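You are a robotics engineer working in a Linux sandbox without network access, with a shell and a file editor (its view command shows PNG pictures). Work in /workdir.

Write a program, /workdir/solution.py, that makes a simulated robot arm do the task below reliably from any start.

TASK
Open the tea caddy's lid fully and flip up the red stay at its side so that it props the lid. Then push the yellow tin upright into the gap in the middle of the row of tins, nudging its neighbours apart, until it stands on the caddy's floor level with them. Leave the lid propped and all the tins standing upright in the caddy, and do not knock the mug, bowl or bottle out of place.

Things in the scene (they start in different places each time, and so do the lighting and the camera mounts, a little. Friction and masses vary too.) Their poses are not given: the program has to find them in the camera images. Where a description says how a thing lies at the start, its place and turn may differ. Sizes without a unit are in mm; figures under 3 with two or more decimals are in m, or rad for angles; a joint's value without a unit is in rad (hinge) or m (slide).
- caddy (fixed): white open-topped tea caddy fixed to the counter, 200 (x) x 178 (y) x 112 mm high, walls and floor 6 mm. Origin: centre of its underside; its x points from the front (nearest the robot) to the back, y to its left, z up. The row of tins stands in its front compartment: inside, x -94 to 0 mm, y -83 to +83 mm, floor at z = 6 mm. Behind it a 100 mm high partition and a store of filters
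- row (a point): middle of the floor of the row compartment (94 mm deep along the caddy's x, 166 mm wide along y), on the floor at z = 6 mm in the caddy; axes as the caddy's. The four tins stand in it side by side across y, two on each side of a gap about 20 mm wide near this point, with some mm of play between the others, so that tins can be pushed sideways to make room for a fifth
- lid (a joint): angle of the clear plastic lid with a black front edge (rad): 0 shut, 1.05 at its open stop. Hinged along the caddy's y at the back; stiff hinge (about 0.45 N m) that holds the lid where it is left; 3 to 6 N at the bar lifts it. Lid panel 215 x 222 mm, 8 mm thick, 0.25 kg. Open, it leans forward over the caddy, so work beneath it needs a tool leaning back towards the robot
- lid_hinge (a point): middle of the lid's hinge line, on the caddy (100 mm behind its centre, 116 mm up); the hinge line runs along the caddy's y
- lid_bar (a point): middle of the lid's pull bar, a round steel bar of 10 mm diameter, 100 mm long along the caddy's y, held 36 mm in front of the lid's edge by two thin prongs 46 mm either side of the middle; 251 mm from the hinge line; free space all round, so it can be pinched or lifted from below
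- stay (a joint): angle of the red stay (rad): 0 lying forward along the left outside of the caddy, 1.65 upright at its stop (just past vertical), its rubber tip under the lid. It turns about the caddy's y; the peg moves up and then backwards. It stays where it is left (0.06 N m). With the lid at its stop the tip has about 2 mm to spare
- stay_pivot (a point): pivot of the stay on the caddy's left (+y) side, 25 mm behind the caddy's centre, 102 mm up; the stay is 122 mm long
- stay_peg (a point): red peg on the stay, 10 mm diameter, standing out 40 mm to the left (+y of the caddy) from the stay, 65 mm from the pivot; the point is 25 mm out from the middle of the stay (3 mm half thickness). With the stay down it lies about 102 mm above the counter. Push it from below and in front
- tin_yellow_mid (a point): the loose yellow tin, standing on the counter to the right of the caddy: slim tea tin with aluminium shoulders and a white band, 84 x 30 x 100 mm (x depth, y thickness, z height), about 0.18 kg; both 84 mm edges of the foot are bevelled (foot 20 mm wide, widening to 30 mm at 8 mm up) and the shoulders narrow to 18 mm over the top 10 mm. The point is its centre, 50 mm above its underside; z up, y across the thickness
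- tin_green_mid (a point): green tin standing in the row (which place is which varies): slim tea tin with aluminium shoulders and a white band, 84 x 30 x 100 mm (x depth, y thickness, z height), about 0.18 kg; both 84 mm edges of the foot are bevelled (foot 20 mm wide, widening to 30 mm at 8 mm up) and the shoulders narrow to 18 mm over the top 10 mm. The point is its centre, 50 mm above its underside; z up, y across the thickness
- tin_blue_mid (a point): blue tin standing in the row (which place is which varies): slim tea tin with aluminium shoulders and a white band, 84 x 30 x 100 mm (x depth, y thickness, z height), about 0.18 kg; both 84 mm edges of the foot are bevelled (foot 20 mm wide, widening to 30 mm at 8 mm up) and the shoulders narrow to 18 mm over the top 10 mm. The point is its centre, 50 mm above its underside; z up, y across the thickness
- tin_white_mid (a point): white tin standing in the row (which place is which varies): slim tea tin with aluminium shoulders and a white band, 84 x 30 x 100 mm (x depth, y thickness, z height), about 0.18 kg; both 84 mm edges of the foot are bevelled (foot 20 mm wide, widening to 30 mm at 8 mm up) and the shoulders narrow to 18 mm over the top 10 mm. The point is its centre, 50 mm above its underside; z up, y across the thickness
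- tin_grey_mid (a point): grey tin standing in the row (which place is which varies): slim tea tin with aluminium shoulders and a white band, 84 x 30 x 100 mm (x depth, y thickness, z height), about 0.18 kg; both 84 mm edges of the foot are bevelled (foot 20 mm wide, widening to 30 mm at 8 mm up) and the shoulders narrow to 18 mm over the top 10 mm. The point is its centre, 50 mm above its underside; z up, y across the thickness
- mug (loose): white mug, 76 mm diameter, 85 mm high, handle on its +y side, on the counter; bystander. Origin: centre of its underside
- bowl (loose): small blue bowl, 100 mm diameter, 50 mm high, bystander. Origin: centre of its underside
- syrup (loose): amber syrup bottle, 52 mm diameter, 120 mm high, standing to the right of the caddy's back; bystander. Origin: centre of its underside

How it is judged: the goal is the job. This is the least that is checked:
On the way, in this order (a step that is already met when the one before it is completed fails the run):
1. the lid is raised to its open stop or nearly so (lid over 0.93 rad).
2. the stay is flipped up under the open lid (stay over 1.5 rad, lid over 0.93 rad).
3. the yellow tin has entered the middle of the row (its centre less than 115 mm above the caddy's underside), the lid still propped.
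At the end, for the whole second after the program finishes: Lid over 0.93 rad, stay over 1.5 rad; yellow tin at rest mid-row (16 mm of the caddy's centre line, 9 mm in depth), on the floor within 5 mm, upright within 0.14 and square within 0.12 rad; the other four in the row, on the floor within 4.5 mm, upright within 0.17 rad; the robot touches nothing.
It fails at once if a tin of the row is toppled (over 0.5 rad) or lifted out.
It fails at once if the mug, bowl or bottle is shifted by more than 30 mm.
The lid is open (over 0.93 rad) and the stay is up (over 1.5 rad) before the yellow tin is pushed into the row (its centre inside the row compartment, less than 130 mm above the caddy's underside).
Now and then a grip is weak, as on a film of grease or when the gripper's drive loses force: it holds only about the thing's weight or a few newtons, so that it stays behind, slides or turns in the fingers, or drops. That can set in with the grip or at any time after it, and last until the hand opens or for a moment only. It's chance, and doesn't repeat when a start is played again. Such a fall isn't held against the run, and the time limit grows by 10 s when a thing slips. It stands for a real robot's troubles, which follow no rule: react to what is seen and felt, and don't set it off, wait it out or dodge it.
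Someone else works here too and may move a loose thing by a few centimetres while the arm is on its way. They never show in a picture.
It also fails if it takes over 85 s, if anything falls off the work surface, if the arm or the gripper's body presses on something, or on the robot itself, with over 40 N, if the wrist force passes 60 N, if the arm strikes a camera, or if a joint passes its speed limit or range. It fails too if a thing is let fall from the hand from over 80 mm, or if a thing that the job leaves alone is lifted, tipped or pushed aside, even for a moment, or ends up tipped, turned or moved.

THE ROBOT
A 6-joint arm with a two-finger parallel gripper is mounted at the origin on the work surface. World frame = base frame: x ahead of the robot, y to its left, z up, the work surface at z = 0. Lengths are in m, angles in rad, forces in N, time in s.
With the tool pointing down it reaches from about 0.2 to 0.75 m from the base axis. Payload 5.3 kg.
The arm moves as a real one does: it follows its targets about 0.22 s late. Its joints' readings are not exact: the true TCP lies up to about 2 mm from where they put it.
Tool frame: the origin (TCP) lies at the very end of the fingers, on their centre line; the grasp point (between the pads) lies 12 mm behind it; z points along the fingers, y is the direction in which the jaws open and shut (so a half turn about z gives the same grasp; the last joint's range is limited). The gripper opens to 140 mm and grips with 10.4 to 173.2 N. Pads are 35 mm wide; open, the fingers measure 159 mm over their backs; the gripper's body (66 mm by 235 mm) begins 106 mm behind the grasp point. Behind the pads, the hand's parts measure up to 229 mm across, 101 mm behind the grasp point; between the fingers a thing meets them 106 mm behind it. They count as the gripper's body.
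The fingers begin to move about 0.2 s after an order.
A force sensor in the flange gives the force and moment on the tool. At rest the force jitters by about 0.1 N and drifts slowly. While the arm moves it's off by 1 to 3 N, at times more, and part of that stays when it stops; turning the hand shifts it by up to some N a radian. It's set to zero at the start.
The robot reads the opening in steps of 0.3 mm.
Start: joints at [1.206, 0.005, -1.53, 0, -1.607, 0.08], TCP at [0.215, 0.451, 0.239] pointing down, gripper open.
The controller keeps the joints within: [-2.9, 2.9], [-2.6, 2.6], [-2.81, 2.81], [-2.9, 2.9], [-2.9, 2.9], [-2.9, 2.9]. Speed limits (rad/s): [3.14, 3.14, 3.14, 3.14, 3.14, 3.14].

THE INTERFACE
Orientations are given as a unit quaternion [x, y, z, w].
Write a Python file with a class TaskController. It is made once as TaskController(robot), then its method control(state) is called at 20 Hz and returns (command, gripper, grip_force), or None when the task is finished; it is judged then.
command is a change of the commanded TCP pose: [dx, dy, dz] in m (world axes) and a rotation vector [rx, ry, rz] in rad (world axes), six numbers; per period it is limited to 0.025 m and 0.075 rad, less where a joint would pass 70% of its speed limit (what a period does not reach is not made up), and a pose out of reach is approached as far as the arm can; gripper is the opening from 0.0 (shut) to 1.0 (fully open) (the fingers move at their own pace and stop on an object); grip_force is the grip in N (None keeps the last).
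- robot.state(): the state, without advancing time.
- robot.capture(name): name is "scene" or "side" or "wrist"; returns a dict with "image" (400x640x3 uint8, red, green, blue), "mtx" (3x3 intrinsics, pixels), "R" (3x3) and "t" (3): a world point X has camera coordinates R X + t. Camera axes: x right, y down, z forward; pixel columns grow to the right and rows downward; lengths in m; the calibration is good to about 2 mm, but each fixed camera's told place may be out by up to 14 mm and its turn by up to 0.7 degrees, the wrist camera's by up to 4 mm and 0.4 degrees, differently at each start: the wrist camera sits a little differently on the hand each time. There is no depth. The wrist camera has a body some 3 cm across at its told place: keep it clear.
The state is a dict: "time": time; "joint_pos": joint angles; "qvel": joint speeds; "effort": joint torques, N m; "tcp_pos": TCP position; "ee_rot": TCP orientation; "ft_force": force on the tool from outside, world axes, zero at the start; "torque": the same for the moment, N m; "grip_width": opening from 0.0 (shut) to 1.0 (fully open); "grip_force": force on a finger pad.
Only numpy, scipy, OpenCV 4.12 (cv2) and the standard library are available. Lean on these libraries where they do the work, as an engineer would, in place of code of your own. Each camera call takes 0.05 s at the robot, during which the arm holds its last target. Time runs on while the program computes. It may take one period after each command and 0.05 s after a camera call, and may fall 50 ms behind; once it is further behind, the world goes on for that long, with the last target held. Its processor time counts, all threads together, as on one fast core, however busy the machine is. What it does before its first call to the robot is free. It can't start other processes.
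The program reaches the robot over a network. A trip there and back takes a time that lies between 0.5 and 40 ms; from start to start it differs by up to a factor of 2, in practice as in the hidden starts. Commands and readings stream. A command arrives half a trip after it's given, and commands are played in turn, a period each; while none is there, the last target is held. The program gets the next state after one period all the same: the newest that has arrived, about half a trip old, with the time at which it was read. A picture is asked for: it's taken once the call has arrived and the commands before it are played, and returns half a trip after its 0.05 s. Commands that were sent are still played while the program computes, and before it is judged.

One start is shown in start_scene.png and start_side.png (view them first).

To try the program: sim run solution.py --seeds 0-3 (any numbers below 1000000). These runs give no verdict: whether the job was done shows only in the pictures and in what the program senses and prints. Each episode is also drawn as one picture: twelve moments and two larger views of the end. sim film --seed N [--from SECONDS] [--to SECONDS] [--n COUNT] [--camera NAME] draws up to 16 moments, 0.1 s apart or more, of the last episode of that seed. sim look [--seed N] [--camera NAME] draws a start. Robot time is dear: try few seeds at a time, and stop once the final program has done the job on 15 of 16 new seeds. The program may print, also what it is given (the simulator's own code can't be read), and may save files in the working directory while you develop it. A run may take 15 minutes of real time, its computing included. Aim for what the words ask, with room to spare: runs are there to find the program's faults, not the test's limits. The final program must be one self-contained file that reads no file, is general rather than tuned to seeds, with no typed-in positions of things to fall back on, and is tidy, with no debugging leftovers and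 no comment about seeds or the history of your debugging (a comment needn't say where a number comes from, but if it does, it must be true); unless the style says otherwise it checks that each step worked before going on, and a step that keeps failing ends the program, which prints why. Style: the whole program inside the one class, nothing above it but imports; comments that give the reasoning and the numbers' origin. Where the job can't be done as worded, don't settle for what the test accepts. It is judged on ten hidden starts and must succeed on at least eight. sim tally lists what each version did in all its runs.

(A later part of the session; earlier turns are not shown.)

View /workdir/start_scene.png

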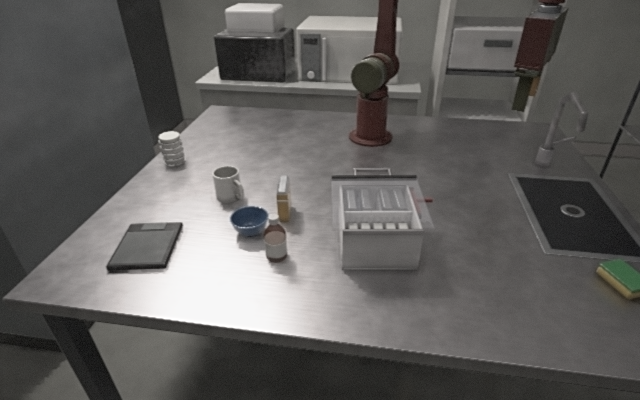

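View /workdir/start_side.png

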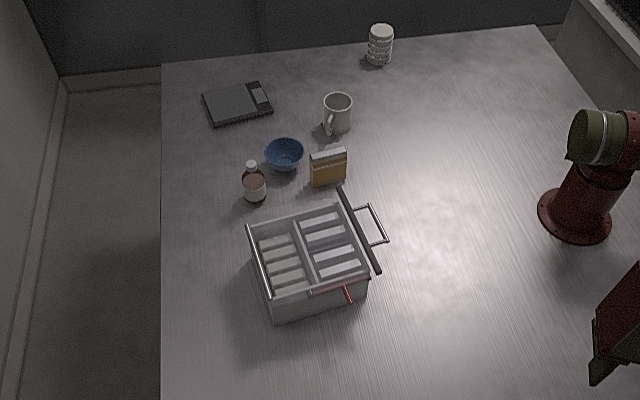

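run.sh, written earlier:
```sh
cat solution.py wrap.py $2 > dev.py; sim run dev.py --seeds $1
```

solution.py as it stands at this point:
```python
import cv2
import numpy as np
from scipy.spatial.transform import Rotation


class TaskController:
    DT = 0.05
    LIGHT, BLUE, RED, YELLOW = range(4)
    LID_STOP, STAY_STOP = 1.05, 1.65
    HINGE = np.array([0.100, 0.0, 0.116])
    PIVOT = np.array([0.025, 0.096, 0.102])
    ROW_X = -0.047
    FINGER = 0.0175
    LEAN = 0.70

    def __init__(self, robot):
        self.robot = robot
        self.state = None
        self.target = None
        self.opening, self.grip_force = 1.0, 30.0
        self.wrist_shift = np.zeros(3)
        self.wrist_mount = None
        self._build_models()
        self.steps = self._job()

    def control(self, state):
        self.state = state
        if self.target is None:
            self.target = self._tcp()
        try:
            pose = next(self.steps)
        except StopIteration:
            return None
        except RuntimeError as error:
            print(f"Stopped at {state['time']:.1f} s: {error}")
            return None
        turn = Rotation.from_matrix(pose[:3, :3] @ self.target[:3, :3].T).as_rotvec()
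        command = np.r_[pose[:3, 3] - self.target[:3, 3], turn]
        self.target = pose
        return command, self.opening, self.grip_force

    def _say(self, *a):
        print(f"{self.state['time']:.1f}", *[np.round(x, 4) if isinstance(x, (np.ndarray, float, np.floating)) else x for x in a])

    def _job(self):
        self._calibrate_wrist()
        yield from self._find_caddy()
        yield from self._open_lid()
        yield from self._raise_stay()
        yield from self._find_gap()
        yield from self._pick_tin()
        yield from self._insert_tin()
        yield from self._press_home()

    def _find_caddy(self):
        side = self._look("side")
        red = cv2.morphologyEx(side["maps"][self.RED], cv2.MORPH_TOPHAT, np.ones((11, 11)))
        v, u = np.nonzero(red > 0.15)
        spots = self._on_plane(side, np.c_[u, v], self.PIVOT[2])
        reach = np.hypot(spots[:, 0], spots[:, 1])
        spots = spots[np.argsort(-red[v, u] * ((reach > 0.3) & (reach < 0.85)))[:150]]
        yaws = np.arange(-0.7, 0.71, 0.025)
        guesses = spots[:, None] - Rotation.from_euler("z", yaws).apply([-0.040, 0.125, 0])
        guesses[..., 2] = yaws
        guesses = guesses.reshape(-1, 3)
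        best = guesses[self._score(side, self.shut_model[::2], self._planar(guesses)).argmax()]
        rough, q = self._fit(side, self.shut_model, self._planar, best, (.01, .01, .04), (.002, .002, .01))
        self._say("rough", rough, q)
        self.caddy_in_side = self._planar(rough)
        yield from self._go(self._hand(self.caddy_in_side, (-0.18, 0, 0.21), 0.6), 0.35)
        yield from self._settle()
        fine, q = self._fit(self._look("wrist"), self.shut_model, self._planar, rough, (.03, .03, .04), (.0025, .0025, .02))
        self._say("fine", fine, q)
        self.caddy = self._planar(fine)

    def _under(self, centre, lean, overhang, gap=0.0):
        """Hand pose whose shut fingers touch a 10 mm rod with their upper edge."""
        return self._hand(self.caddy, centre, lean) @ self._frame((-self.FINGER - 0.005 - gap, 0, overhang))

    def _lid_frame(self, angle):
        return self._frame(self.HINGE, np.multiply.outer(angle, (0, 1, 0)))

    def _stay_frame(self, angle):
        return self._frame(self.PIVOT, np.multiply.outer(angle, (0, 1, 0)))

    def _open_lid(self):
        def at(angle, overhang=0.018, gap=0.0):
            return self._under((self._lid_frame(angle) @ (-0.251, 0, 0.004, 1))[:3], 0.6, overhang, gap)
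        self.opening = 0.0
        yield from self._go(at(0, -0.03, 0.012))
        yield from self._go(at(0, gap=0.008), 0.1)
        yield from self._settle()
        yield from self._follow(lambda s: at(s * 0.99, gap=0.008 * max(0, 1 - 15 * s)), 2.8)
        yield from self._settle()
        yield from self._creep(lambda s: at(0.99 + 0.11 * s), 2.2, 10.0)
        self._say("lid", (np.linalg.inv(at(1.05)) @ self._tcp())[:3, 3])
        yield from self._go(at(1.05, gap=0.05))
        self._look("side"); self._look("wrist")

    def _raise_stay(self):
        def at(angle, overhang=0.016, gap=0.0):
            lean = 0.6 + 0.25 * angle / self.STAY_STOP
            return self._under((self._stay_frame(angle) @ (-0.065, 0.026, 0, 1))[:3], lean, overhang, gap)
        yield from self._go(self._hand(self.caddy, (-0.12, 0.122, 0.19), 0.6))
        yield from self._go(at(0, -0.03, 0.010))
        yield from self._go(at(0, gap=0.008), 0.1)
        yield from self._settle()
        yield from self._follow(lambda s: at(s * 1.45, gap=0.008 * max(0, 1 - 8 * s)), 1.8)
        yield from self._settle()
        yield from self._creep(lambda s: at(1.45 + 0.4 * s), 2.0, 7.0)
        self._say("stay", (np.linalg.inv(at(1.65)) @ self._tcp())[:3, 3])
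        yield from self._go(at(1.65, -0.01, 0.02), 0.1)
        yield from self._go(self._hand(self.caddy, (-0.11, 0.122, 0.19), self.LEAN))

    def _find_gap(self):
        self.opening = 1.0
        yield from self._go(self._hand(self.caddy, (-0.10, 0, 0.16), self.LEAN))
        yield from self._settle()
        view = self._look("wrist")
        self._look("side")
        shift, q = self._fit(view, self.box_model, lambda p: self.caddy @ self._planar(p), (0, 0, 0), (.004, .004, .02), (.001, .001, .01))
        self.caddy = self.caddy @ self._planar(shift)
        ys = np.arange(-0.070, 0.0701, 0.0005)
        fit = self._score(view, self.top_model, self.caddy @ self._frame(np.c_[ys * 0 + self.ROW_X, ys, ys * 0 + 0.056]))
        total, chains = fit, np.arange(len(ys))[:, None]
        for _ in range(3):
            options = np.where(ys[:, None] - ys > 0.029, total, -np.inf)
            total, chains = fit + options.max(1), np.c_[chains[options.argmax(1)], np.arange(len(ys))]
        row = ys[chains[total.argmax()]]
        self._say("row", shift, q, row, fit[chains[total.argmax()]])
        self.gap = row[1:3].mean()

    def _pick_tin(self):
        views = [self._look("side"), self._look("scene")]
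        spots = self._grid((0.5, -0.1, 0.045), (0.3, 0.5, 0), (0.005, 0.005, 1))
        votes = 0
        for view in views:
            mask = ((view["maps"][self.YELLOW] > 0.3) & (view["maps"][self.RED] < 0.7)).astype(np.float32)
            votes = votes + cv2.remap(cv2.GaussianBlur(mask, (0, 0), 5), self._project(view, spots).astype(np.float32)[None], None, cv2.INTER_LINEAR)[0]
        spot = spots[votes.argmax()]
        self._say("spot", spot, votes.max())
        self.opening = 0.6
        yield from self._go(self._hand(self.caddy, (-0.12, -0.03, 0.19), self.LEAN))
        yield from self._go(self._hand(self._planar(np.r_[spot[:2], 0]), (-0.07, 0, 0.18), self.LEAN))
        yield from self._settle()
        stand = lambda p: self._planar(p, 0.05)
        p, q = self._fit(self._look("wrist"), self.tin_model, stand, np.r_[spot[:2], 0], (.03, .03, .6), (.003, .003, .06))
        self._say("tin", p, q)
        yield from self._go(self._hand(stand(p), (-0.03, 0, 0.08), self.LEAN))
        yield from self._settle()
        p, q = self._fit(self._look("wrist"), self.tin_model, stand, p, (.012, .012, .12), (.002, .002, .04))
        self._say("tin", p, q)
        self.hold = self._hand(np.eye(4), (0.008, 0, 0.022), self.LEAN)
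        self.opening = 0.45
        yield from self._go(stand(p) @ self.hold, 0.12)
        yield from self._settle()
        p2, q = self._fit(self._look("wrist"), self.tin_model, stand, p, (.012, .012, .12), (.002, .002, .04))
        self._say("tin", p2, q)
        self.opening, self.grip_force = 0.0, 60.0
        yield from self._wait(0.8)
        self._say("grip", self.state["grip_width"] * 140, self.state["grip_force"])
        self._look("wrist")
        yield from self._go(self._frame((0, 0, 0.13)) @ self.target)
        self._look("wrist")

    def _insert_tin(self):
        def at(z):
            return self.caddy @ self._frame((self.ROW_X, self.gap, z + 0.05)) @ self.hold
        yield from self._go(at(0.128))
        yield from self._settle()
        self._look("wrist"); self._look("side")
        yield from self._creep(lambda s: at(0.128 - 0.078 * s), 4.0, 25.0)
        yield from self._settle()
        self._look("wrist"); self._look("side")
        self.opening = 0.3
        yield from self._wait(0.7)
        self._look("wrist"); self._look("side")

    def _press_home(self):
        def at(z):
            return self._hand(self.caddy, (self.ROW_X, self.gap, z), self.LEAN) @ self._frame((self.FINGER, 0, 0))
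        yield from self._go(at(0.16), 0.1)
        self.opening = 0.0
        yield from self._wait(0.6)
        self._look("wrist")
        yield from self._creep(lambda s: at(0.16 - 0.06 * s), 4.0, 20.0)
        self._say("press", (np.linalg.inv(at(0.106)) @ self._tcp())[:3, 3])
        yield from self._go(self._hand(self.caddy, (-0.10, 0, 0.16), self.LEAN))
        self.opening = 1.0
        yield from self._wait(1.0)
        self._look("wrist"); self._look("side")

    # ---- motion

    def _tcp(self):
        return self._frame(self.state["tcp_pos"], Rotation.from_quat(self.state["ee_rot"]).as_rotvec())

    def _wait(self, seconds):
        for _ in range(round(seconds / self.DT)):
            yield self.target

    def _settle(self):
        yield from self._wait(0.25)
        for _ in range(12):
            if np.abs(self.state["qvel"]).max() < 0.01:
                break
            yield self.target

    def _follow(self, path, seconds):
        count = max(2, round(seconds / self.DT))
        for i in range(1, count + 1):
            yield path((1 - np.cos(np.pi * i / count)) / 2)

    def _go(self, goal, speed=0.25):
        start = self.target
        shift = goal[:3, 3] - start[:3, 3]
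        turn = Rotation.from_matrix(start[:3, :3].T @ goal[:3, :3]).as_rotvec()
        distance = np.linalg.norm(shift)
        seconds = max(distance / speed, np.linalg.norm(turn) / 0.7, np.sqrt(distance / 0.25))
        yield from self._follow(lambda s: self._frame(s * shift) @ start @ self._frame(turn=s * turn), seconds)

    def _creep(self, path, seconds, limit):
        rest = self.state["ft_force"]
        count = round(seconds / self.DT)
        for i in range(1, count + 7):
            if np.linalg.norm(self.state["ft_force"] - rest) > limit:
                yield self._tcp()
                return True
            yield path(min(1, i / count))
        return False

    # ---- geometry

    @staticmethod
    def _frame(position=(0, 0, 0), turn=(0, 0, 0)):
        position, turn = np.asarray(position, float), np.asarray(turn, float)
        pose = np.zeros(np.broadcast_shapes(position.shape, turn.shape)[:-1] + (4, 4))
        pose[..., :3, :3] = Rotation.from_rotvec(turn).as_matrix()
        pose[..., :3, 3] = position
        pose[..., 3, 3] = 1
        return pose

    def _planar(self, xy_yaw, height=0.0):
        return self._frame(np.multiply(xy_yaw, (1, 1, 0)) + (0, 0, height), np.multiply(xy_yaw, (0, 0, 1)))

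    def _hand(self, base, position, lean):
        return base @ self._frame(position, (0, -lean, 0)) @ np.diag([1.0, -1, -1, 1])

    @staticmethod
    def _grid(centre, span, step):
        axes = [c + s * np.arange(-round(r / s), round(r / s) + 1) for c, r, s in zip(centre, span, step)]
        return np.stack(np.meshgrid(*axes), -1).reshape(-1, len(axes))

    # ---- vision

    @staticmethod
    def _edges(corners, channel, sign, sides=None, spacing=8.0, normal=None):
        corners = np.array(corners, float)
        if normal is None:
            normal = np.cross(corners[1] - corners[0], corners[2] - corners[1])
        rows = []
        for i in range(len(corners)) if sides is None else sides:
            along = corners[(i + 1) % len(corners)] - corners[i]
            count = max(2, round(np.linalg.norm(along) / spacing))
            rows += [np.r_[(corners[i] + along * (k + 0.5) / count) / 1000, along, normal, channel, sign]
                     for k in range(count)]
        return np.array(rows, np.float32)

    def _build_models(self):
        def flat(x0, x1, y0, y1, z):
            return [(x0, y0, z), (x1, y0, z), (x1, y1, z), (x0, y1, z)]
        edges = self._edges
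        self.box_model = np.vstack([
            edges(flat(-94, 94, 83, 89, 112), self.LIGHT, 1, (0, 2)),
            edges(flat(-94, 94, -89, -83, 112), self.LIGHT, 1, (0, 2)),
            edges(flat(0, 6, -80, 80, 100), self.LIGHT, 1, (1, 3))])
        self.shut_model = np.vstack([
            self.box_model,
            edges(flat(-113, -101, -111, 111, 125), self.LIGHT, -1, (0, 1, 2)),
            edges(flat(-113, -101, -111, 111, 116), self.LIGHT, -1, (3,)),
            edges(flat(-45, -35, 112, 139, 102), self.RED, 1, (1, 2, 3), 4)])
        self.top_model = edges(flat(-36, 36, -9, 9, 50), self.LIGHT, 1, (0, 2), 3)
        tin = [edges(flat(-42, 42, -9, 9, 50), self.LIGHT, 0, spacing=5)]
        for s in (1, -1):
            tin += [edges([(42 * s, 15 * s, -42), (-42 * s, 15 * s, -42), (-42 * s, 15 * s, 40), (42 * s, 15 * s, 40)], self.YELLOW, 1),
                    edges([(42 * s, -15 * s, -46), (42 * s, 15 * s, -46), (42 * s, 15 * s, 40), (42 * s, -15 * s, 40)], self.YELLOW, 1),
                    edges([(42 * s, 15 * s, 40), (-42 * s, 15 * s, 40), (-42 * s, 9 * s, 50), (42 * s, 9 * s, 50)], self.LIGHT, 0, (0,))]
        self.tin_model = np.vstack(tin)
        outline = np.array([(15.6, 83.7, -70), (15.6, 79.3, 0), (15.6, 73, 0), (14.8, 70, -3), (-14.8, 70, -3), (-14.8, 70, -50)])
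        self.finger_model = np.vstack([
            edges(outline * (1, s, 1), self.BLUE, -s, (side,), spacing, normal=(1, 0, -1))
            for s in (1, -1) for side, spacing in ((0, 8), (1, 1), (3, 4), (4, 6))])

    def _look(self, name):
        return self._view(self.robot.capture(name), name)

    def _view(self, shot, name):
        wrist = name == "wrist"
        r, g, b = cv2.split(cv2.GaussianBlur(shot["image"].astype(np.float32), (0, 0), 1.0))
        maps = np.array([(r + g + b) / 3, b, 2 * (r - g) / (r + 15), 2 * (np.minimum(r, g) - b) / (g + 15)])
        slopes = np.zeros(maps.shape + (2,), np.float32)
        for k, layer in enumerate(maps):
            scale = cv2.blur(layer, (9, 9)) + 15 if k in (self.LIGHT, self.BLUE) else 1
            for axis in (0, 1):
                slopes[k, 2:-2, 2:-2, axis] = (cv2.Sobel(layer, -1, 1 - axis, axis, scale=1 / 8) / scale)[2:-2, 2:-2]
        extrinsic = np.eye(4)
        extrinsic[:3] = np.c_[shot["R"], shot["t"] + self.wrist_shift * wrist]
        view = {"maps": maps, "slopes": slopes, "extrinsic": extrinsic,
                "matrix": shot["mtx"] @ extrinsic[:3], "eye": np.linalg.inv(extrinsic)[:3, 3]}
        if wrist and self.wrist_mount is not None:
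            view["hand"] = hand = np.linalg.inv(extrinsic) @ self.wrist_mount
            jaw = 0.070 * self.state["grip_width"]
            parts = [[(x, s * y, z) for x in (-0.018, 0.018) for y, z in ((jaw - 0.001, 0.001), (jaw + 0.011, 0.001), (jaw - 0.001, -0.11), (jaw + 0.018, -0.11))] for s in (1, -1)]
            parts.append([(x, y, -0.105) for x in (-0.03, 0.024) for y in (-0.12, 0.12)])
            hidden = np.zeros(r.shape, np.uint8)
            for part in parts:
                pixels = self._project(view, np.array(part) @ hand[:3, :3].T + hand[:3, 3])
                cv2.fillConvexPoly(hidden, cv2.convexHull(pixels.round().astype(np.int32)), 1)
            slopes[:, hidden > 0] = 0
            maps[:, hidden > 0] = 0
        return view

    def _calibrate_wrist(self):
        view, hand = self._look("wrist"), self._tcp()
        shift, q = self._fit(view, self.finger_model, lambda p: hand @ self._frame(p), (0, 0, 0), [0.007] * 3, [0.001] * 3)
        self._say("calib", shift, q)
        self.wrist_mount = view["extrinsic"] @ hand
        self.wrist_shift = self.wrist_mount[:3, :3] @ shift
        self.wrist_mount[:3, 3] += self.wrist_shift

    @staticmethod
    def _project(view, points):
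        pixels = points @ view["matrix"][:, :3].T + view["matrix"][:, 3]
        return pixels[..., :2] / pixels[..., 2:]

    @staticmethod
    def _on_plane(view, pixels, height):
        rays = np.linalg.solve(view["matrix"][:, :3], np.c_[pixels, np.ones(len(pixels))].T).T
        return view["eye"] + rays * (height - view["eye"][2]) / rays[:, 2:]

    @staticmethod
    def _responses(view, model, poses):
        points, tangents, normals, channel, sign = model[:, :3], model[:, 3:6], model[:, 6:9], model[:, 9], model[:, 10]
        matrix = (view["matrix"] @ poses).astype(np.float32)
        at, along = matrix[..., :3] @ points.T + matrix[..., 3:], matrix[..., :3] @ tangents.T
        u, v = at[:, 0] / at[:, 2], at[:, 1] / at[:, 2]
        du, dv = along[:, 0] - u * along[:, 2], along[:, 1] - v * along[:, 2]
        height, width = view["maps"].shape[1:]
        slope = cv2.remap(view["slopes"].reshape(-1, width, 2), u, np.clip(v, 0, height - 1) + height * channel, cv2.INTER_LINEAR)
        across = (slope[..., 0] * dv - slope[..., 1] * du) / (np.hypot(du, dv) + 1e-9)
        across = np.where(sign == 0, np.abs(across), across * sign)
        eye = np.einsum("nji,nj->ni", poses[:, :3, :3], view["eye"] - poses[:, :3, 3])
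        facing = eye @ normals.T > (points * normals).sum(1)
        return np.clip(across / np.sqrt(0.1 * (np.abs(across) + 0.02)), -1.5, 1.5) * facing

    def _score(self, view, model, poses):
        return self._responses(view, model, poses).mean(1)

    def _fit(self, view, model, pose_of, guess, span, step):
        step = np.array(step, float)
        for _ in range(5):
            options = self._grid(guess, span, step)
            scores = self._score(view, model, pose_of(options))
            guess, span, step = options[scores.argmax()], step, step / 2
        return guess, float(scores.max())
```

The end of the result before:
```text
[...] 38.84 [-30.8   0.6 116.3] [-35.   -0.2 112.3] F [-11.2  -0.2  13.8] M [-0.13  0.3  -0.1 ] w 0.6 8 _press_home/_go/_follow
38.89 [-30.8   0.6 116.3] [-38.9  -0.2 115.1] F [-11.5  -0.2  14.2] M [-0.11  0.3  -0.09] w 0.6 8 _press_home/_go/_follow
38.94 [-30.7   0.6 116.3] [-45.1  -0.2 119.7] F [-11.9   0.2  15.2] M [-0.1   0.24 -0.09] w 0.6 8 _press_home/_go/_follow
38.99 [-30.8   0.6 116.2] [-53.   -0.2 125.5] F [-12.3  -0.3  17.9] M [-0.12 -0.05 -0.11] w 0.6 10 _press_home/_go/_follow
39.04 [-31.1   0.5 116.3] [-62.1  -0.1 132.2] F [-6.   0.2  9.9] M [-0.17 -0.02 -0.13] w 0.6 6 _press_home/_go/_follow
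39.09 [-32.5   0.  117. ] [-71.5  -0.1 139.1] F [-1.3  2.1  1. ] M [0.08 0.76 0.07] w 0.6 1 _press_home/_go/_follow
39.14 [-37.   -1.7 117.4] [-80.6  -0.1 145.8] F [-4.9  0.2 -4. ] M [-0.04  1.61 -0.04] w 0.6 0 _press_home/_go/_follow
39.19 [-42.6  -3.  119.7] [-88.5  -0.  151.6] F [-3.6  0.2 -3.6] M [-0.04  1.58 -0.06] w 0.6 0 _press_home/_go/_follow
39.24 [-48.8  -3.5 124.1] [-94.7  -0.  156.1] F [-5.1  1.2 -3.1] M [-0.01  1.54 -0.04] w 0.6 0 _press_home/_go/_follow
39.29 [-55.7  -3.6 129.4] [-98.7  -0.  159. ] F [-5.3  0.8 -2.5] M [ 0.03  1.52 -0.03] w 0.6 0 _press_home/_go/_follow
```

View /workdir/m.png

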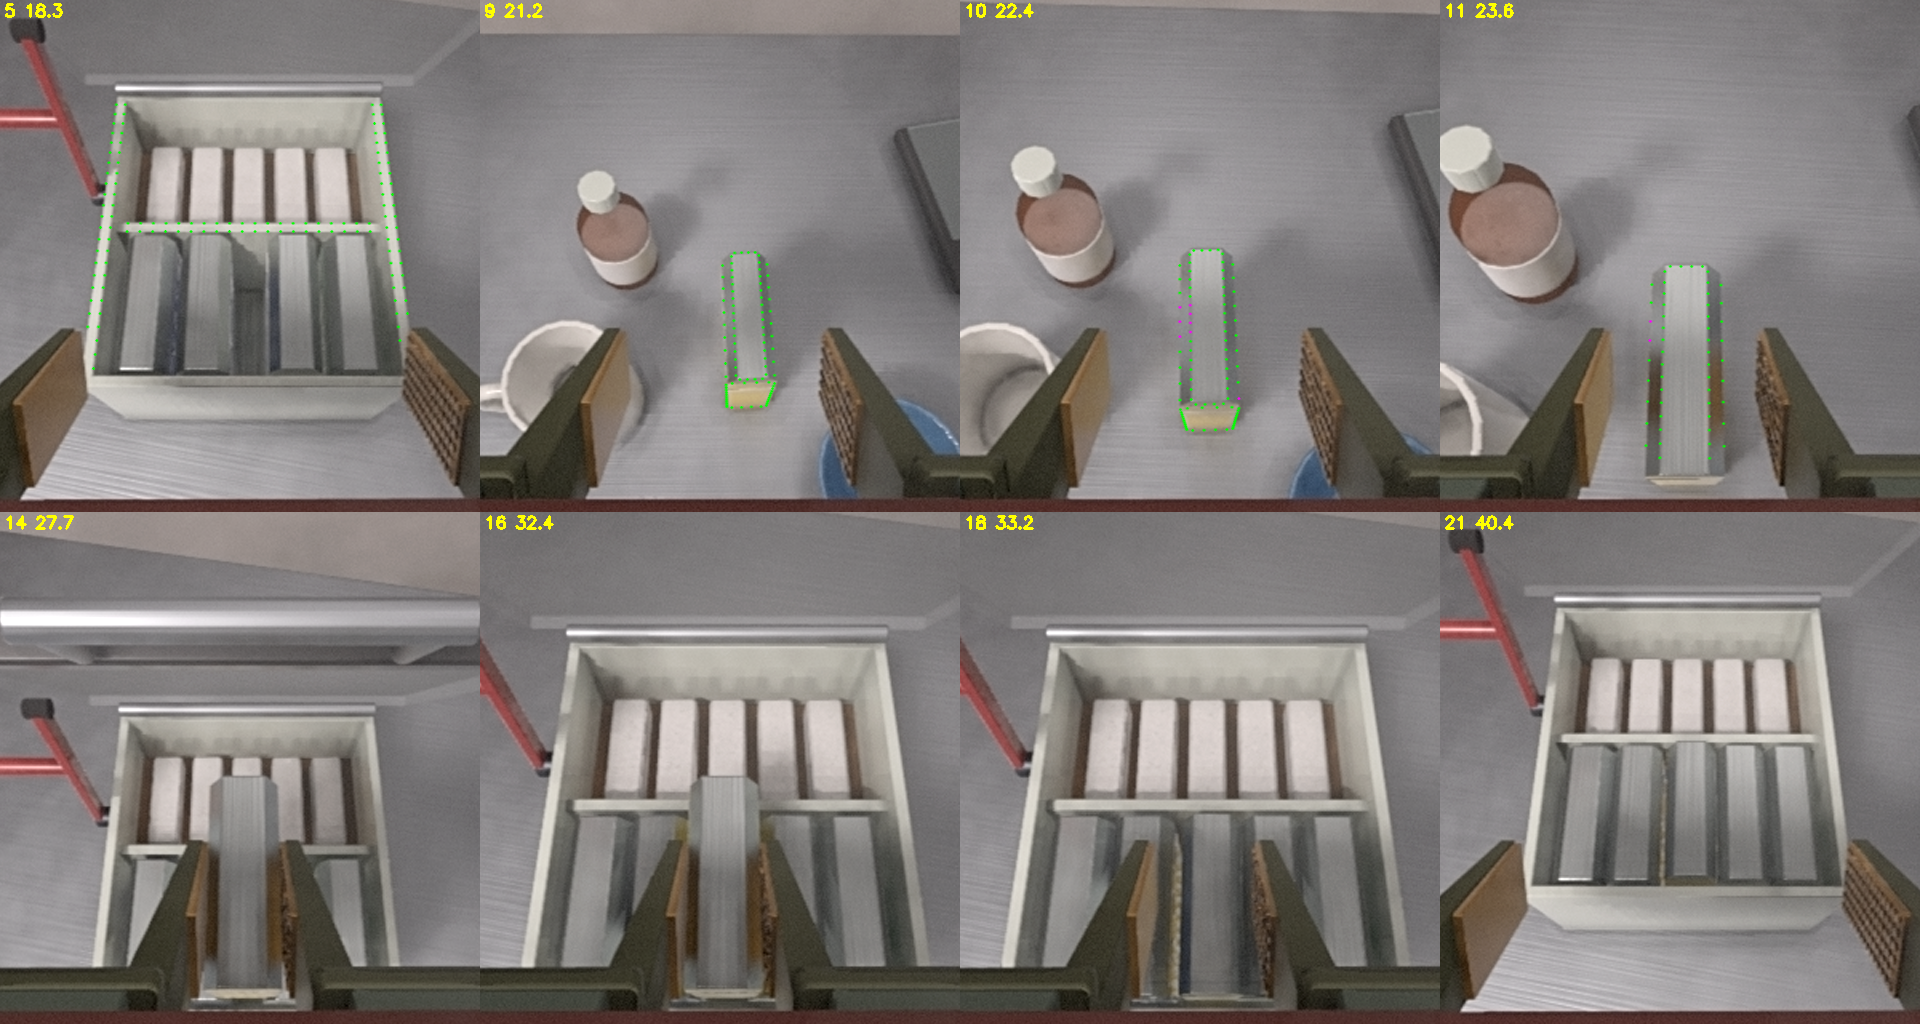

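```bash
cd /workdir; cat > ed.py <<'E'
import re
s=open('solution.py').read()
a=s.index('    def _job(self):'); b=s.index('    # ---- geometry')
s=s[:a]+'''    def _job(self):
        self._calibrate_wrist()
        yield from self._find_caddy()
        yield from self._attempt("the lid does not open to its stop", self._open_lid)
        yield from self._attempt("the stay does not stand up", self._raise_stay)
        yield from self._attempt("the gap in the row cannot be made out", self._find_gap)
        yield from self._attempt("the yellow tin does not get into the gap", self._fetch_tin, 4)
        yield from self._attempt("the yellow tin does not go down to the floor", self._press_home)
        yield from self._inspect()

    def _attempt(self, trouble, step, tries=3):
        for _ in range(tries):
            if (yield from step()):
                return
            print(f"At {self.state['time']:.1f} s {trouble}")
        raise RuntimeError(f"{trouble} after {tries} tries")

    def _find_caddy(self):
        side = self._look("side")
        red = cv2.morphologyEx(side["maps"][self.RED], cv2.MORPH_TOPHAT, np.ones((11, 11)))
        v, u = np.nonzero(red > 0.15)
        spots = self._on_plane(side, np.c_[u, v], self.PIVOT[2])
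        reach = np.hypot(spots[:, 0], spots[:, 1])
        spots = spots[np.argsort(-red[v, u] * ((reach > 0.3) & (reach < 0.85)))[:150]]
        yaws = np.arange(-0.7, 0.71, 0.025)
        guesses = spots[:, None] - Rotation.from_euler("z", yaws).apply([-0.040, 0.125, 0])
        guesses[..., 2] = yaws
        guesses = guesses.reshape(-1, 3)
        best = guesses[self._score(side, self.shut_model[::2], self._planar(guesses)).argmax()]
        rough, q = self._fit(side, self.shut_model, self._planar, best, (.01, .01, .04), (.002, .002, .01))
        self._say("rough", rough, q)
        self.caddy = self._planar(rough)
        self.tin_spot = self._spot_tin([side, self._look("scene")])
        yield from self._go(self._hand(self.caddy, (-0.18, 0, 0.21), 0.6), speed=0.35)
        yield from self._settle()
        fine, q = self._fit(self._look("wrist"), self.shut_model, self._planar, rough, (.03, .03, .04), (.0025, .0025, .02))
        self._say("fine", fine, q)
        self.caddy = self._planar(fine)

    def _lid_frame(self, angle):
        return self._frame(self.HINGE, np.multiply.outer(angle, (0, 1, 0)))

    def _stay_frame(self, angle):
        return self._frame(self.PIVOT, np.multiply.outer(angle, (0, 1, 0)))

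    def _swing(self, frame_of, rod, stop):
        lean, radius = 0.62, -rod[0]

        def at(angle):
            centre = (frame_of(angle) @ np.r_[rod, 1])[:3]
            overhang = 0.013 + 0.015 * (angle - 1.1) ** 2
            return self._hand(self.caddy, centre, lean) @ self._frame((-self.FINGER - 0.005, 0, overhang))

        self.opening = 0.0
        clear, near, beyond = -0.010 / radius, stop - 0.009 / radius, stop + 0.012 / radius
        yield from self._go(at(clear) @ self._frame((-0.004, 0, -0.06)))
        yield from self._go(at(clear), speed=0.08)
        yield from self._settle()
        if not (yield from self._follow(lambda s: at(clear + s * (near - clear)), 2.4 + 4 * radius, 20.0)):
            yield from self._settle()
            hit = yield from self._creep(lambda s: at(near + s * (beyond - near)), 2.2, 6.0)
            self._say("stop", hit, (np.linalg.inv(at(stop)) @ self._tcp())[:3, 3])
        yield from self._go(self.target @ self._frame((-0.03, 0, -0.025)))

    def _angle(self, view, model, frame_of, stop):
        (angle,), quality = self._fit(view, model, lambda a: self.caddy @ frame_of(a[:, 0]), [stop / 2], [stop / 2 + 0.1], [0.005])
        self._say("angle", angle, quality)
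        return angle

    def _open_lid(self):
        yield from self._swing(self._lid_frame, (-0.251, 0, 0.005), self.LID_STOP)
        yield from self._settle()
        return self._angle(self._look("wrist"), self.lid_model, self._lid_frame, self.LID_STOP) > self.LID_STOP - 0.03

    def _raise_stay(self):
        beside = self._hand(self.caddy, (-0.11, 0.122, 0.19), self.LEAN)
        yield from self._go(beside)
        yield from self._swing(self._stay_frame, (-0.065, 0.026, 0), self.STAY_STOP)
        yield from self._go(beside)
        view = yield from self._view_row()
        return self._angle(view, self.stay_model, self._stay_frame, self.STAY_STOP) > self.STAY_STOP - 0.07

    def _view_row(self):
        self.opening = 1.0
        yield from self._go(self._hand(self.caddy, (-0.10, 0, 0.16), self.LEAN))
        yield from self._settle()
        return self._look("wrist")

    def _row(self, view, count):
        ys = np.arange(-0.072, 0.0721, 0.0005)
        fit = self._score(view, self.top_model, self.caddy @ self._frame(np.outer(ys, (0, 1, 0)) + (self.ROW_X, 0, 0.056)))
        total, chains = fit, np.arange(len(ys))[:, None]
        for _ in range(count - 1):
            options = np.where(ys[:, None] - ys > 0.0285, total, -np.inf)
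            total, chains = fit + options.max(1), np.c_[chains[options.argmax(1)], np.arange(len(ys))]
        best = chains[total.argmax()]
        self._say("row", ys[best], fit[best])
        return ys[best], fit[best]

    def _find_gap(self):
        view = yield from self._view_row()
        shift, q = self._fit(view, self.box_model, lambda p: self.caddy @ self._planar(p), (0, 0, 0), (.003, .003, .01), (.001, .001, .01))
        self._say("box", shift, q)
        self.caddy = self.caddy @ self._planar(shift)
        row, _ = self._row(view, 4)
        self.gap = row[1:3].mean()
        return True

    def _spot_tin(self, views):
        spots = self._grid((-0.05, -0.24, 0.045), (0.3, 0.36, 0), (0.005, 0.005, 1)) @ self.caddy[:3, :3].T + self.caddy[:3, 3]
        votes = 0
        for view in views:
            red, yellow = view["maps"][self.RED], view["maps"][self.YELLOW]
            mask = ((yellow > 0.3) & (red > 0.12 * yellow) & (red < 0.9 * yellow)).astype(np.float32)
            pixels = self._project(view, spots).astype(np.float32)
            votes = votes + cv2.remap(cv2.GaussianBlur(mask, (0, 0), 5), pixels[None], None, cv2.INTER_LINEAR)[0]
        self._say("spot", spots[votes.argmax()], votes.max())
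        return spots[votes.argmax(), :2]

    def _round_lid(self, goal):
        """Waypoint in front of the lid on the way between the row and a place to the caddy's right."""
        via = np.linalg.inv(self.caddy) @ goal
        via[0, 3] = min(via[0, 3], self.ROW_X)
        return self.caddy @ via

    def _fetch_tin(self):
        stand = lambda p: self._planar(p, 0.05)
        self.opening = 1.0
        hover = self._hand(self._planar(np.r_[self.tin_spot, 0]), (-0.08, -0.07, 0.17), self.LEAN)
        yield from self._go(self._round_lid(hover), hover)
        yield from self._settle()
        view = self._look("wrist")
        self.tin_spot = self._spot_tin([view, self._look("side"), self._look("scene")])
        p, q = self._fit(view, self.tin_model, stand, np.r_[self.tin_spot, 0], (.033, .033, .72), (.003, .003, .08))
        self._say("tin", p, q)
        self.hold = self._hand(np.eye(4), (0.007, 0, 0.025), self.LEAN)
        self.opening = 0.4
        for _ in range(3):
            yield from self._go(stand(p) @ self.hold @ self._frame((0, 0, -0.075)))
            yield from self._settle()
            before = p
            p, q = self._fit(self._look("wrist"), self.tin_model, stand, p, (.045, .045, .24), (.003, .003, .06))
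            self._say("tin", p, q)
            if np.linalg.norm((p - before) * (1, 1, 0.05)) < 0.005:
                break
        else:
            return False
        self.tin_spot = p[:2]
        yield from self._go(stand(p) @ self.hold, speed=0.06, limit=8.0)
        yield from self._settle()
        self.opening = 0.0
        yield from self._wait(0.6)
        self._say("grip", self.state["grip_width"] * 140, self.state["grip_force"])
        self._in_hand()

        def at(z):
            return self.caddy @ self._frame((self.ROW_X, self.gap, z + 0.05)) @ self.hold
        lifted = self._frame((0, 0, 0.135)) @ self.target
        yield from self._go(lifted, self._round_lid(lifted), at(0.135))
        yield from self._settle()
        self._in_hand()
        self._look("side")
        if self.state["grip_width"] * 0.14 < 0.026:
            self._look("scene")
            raise RuntimeError("dropped")
        yield from self._go(at(0.117))
        hit = yield from self._creep(lambda s: at(0.117 - 0.072 * s), 2.9, 10.0)
        self._say("insert", hit, self.state["grip_width"] * 140)
        yield from self._settle()
        self._in_hand()
        self.opening = 0.28
        yield from self._wait(0.5)
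        return True

    def _in_hand(self):
        view = self._look("wrist")
        tin = view["hand"] @ np.linalg.inv(self.hold)
        p, q = self._fit(view, self.tin_model, lambda p: tin @ self._frame(p * (1, 0, 0) + p[:, 1:2] * (0, 0, 1), p[:, 2:] * (0, 1, 0)), (0, -0.01, 0), (.02, .02, .24), (.002, .002, .03))
        self._say("in hand", p, q)

    def _press_home(self):
        def at(z):
            return self._hand(self.caddy, (self.ROW_X, self.gap, z), self.LEAN) @ self._frame((self.FINGER, 0, 0))
        yield from self._go(at(0.155), speed=0.1)
        self.opening = 0.0
        yield from self._wait(0.6)
        hit = yield from self._creep(lambda s: at(0.155 - 0.055 * s), 3.2, 6.0)
        self._say("press", hit, (np.linalg.inv(at(0.106)) @ self._tcp())[:3, 3])
        yield from self._go(self._frame((0, 0, 0.03)) @ self.target)
        return True

    def _inspect(self):
        view = yield from self._view_row()
        self._row(view, 5)
        self._angle(view, self.stay_model, self._stay_frame, self.STAY_STOP)

    # ---- motion

    def _tcp(self):
        return self._frame(self.state["tcp_pos"], Rotation.from_quat(self.state["ee_rot"]).as_rotvec())

    def _wait(self, seconds):
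        for _ in range(round(seconds / self.DT)):
            yield self.target

    def _settle(self):
        yield from self._wait(0.25)
        for _ in range(12):
            if np.abs(self.state["qvel"]).max() < 0.01:
                break
            yield self.target

    @staticmethod
    def _ease(share):
        return (1 - np.cos(np.pi * np.clip(share, 0, 1))) / 2

    def _play(self, poses, limit):
        rest = self.state["ft_force"]
        for pose in poses:
            if np.linalg.norm(self.state["ft_force"] - rest) > limit:
                yield self._tcp()
                return True
            yield pose
        return False

    def _follow(self, path, seconds, limit):
        return (yield from self._play(map(path, self._ease(np.linspace(0, 1, round(seconds / self.DT) + 1)[1:])), limit))

    def _creep(self, path, seconds, limit):
        shares = np.arange(self.DT, seconds + 0.3, self.DT) / seconds
        return (yield from self._play(map(path, shares.clip(max=1)), limit))

    def _go(self, *goals, speed=0.25, limit=np.inf):
        origin = start = self.target
        legs, clock = [], 0.0
        for goal in goals:
            shift = goal[:3, 3] - start[:3, 3]
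            turn = Rotation.from_matrix(start[:3, :3].T @ goal[:3, :3]).as_rotvec()
            distance = np.linalg.norm(shift)
            seconds = max(distance / speed, np.linalg.norm(turn) / 0.7, np.sqrt(distance / 0.15), self.DT)
            begin = clock - 0.25 * min(seconds, legs[-1][1]) if legs else 0.0
            legs.append((begin, seconds, shift, turn))
            start, clock = goal, begin + seconds

        def path(time):
            pose = origin
            for begin, seconds, shift, turn in legs:
                share = self._ease((time - begin) / seconds)
                pose = self._frame(share * shift) @ pose @ self._frame(turn=share * turn)
            return pose
        return (yield from self._play(map(path, np.arange(self.DT, clock + self.DT, self.DT)), limit))

'''+s[b:]
s=s.replace('''        edges = self._edges
''','''        def block(x0, x1, y0, y1, z0, z1, channel, sign, spacing=8.0):
            low, high = flat(x0, x1, y0, y1, z0), flat(x0, x1, y0, y1, z1)
            faces = [high, low[::-1]] + [[low[i - 1], low[i], high[i], high[i - 1]] for i in range(4)]
            return np.vstack([edges(face, channel, sign, spacing=spacing) for face in faces])
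        edges = self._edges
        self.lid_model = block(-213, -201, -111, 111, 0, 9, self.LIGHT, -1)
        self.stay_model = np.vstack([block(-69, -61, 3, 43, -4, 4, self.RED, 1, 4), block(-110, -10, -3, 3, -5, 5, self.RED, 1)])
''')
s=s.replace("[(x, y, -0.105) for x in (-0.03, 0.024) for y in (-0.12, 0.12)])","[(x, y, -0.118) for x in (-0.01, 0.034) for y in (-0.12, 0.12)])")
s=s.replace("        return guess, float(scores.max())","""        responses = self._responses(view, model, pose_of(guess[None]))
        return guess, responses.sum() / max(np.count_nonzero(responses), 10)""")
s=s.replace("self.opening, self.grip_force = 1.0, 30.0","self.opening, self.grip_force = 1.0, 50.0")
open('solution.py','w').write(s)
E
python3 ed.py; bash run.sh 0,2,3 || bash run.sh 2-4
```

```text
seed 0: ran (38.52 s, 0.41 s of it while the program computed)
  peaks (forces smoothed over 0.04 s; joint_speed as a share of its limit): {'wrist_N': 38.71, 'joint_speed': 0.68}
  printed:
    0.0 calib [-0.0013  0.0018 -0.0006] 1.0615
    0.0 rough [ 0.6127 -0.015  -0.1906] 0.9736
    0.0 spot [ 0.5952 -0.3171  0.045 ] 1.8615
    2.8 fine [ 0.618  -0.0228 -0.1894] 0.7336
    10.1 stop True [ 0.0012 -0.0002  0.0002]
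    11.0 angle 1.0638 0.4191
    18.5 stop True [ 0.0003 -0.0001  0.0015]
    21.4 angle 1.6194 0.4785
    21.7 box [-0.0028 -0.0009 -0.0006] 0.9411
    21.7 row [-0.0595 -0.023   0.023   0.0615] [0.9818 1.0795 0.6404 0.8004]
    24.2 spot [ 0.6055 -0.3115  0.045 ] 1.8053
    24.2 tin [ 0.5897 -0.3292  0.    ] 0.5014
    25.7 tin [ 0.5903 -0.3288 -0.03  ] 0.5598
    28.0 grip 31.0974 48.4112
    28.0 in hand [ 0.0188 -0.0338 -0.0713] 0.4027
    31.6 in hand [ 0.02   -0.0018 -0.0787] 0.4801
    32.8 insert True 29.9239
    33.5 in hand [ 0.0208 -0.0135 -0.1088] 0.5302
    35.5 press True [ 0.0382 -0.0181 -0.0425]
    37.1 row [-0.072  -0.0435 -0.012   0.019   0.058 ] [8.000e-02 2.726e-01 2.000e-04 3.764e-01 7.864e-01]
    37.1 angle 1.6547 0.4785
    END 37.15 log /workdir/L/215271.pkl
seed 2: ran (37.74 s, 0.39 s of it while the program computed)
  peaks (forces smoothed over 0.04 s; joint_speed as a share of its limit): {'wrist_N': 26.74, 'joint_speed': 0.69}; upsets: ['tin_yellow was moved 19 mm at 22.5 s']
  printed:
    0.0 calib [-0.0019  0.001  -0.0001] 0.781
    0.0 rough [ 0.6333  0.0139 -0.1606] 0.9958
    0.0 spot [ 0.5133 -0.1642  0.045 ] 1.374
    2.8 fine [ 0.6163 -0.0047 -0.1681] 0.7853
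    10.1 stop True [ 0.001  -0.0003 -0.0001]
    11.1 angle 1.0591 0.5427
    18.4 stop True [-0.0006 -0.0002  0.    ]
    21.3 angle 1.6194 0.472
    21.7 box [-0.0024 -0.0003 -0.0019] 0.9777
    21.7 row [-0.0595 -0.024   0.026   0.0625] [1.1657 1.1069 1.2254 1.0722]
    23.8 spot [ 0.5457 -0.1654  0.045 ] 1.5229
    23.8 tin [ 0.5082 -0.1922  0.28  ] 0.8136
    25.4 tin [ 0.5082 -0.1924  0.2762] 0.7589
    27.8 grip 29.9239 49.3476
    27.8 in hand [ 0.0185  0.0006 -0.105 ] 0.5663
    30.8 in hand [ 0.021  -0.0136 -0.1088] 0.6769
    32.0 insert True 29.6305
    32.7 in hand [ 0.0151  0.0063 -0.0862] 0.7806
    34.6 press True [ 0.0322  0.0062 -0.0368]
    36.4 row [-0.0575 -0.026   0.003   0.0315  0.06  ] [1.1294e+00 3.1310e-01 4.9000e-03 7.0000e-04 3.8940e-01]
    36.4 angle 1.6512 0.4777
    END 36.3583 log /workdir/L/215269.pkl
seed 3: ran (33.47 s, 0.41 s of it while the program computed)
  peaks (forces smoothed over 0.04 s; joint_speed as a share of its limit): {'wrist_N': 10.01, 'joint_speed': 0.63}; upsets: ['tin_yellow was moved 25 mm at 22.9 s']
  printed:
    0.0 calib [ 0.0014  0.0002 -0.0028] 0.9639
    0.0 rough [0.5886 0.0336 0.0269] 0.7972
    0.0 spot [ 0.4694 -0.3697  0.045 ] 1.905
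    2.6 fine [0.5894 0.0344 0.0319] 0.8293
    10.0 stop True [ 0.0018 -0.0002  0.0001]
    11.0 angle 1.0612 0.5681
    18.5 stop True [ 0.0004 -0.      0.0015]
    21.5 angle 1.6434 0.3713
    21.9 box [-0.002  -0.0007  0.0006] 0.7942
    21.9 row [-0.0615 -0.0265  0.025   0.061 ] [1.1879 1.3043 1.383  1.4412]
    24.4 spot [ 0.4405 -0.3713  0.045 ] 2.2942
    24.4 tin [ 0.4426 -0.358  -0.09  ] 0.6394
    26.1 tin [ 0.4428 -0.3567 -0.0938] 0.6788
    28.5 grip 29.6305 49.8895
    28.5 in hand [ 0.0195  0.0002 -0.1144] 0.6599
    31.9 in hand [0.0176 0.0114 0.1988] 0.6352
    Stopped at 31.9 s: dropped
    END 31.8583 log /workdir/L/215276.pkl
seed 0 drawn, picture: /workdir/pics/film_20_0.png
seed 2 drawn, picture: /workdir/pics/film_20_2.png
seed 3 drawn, picture: /workdir/pics/film_20_3.png
3 run
```

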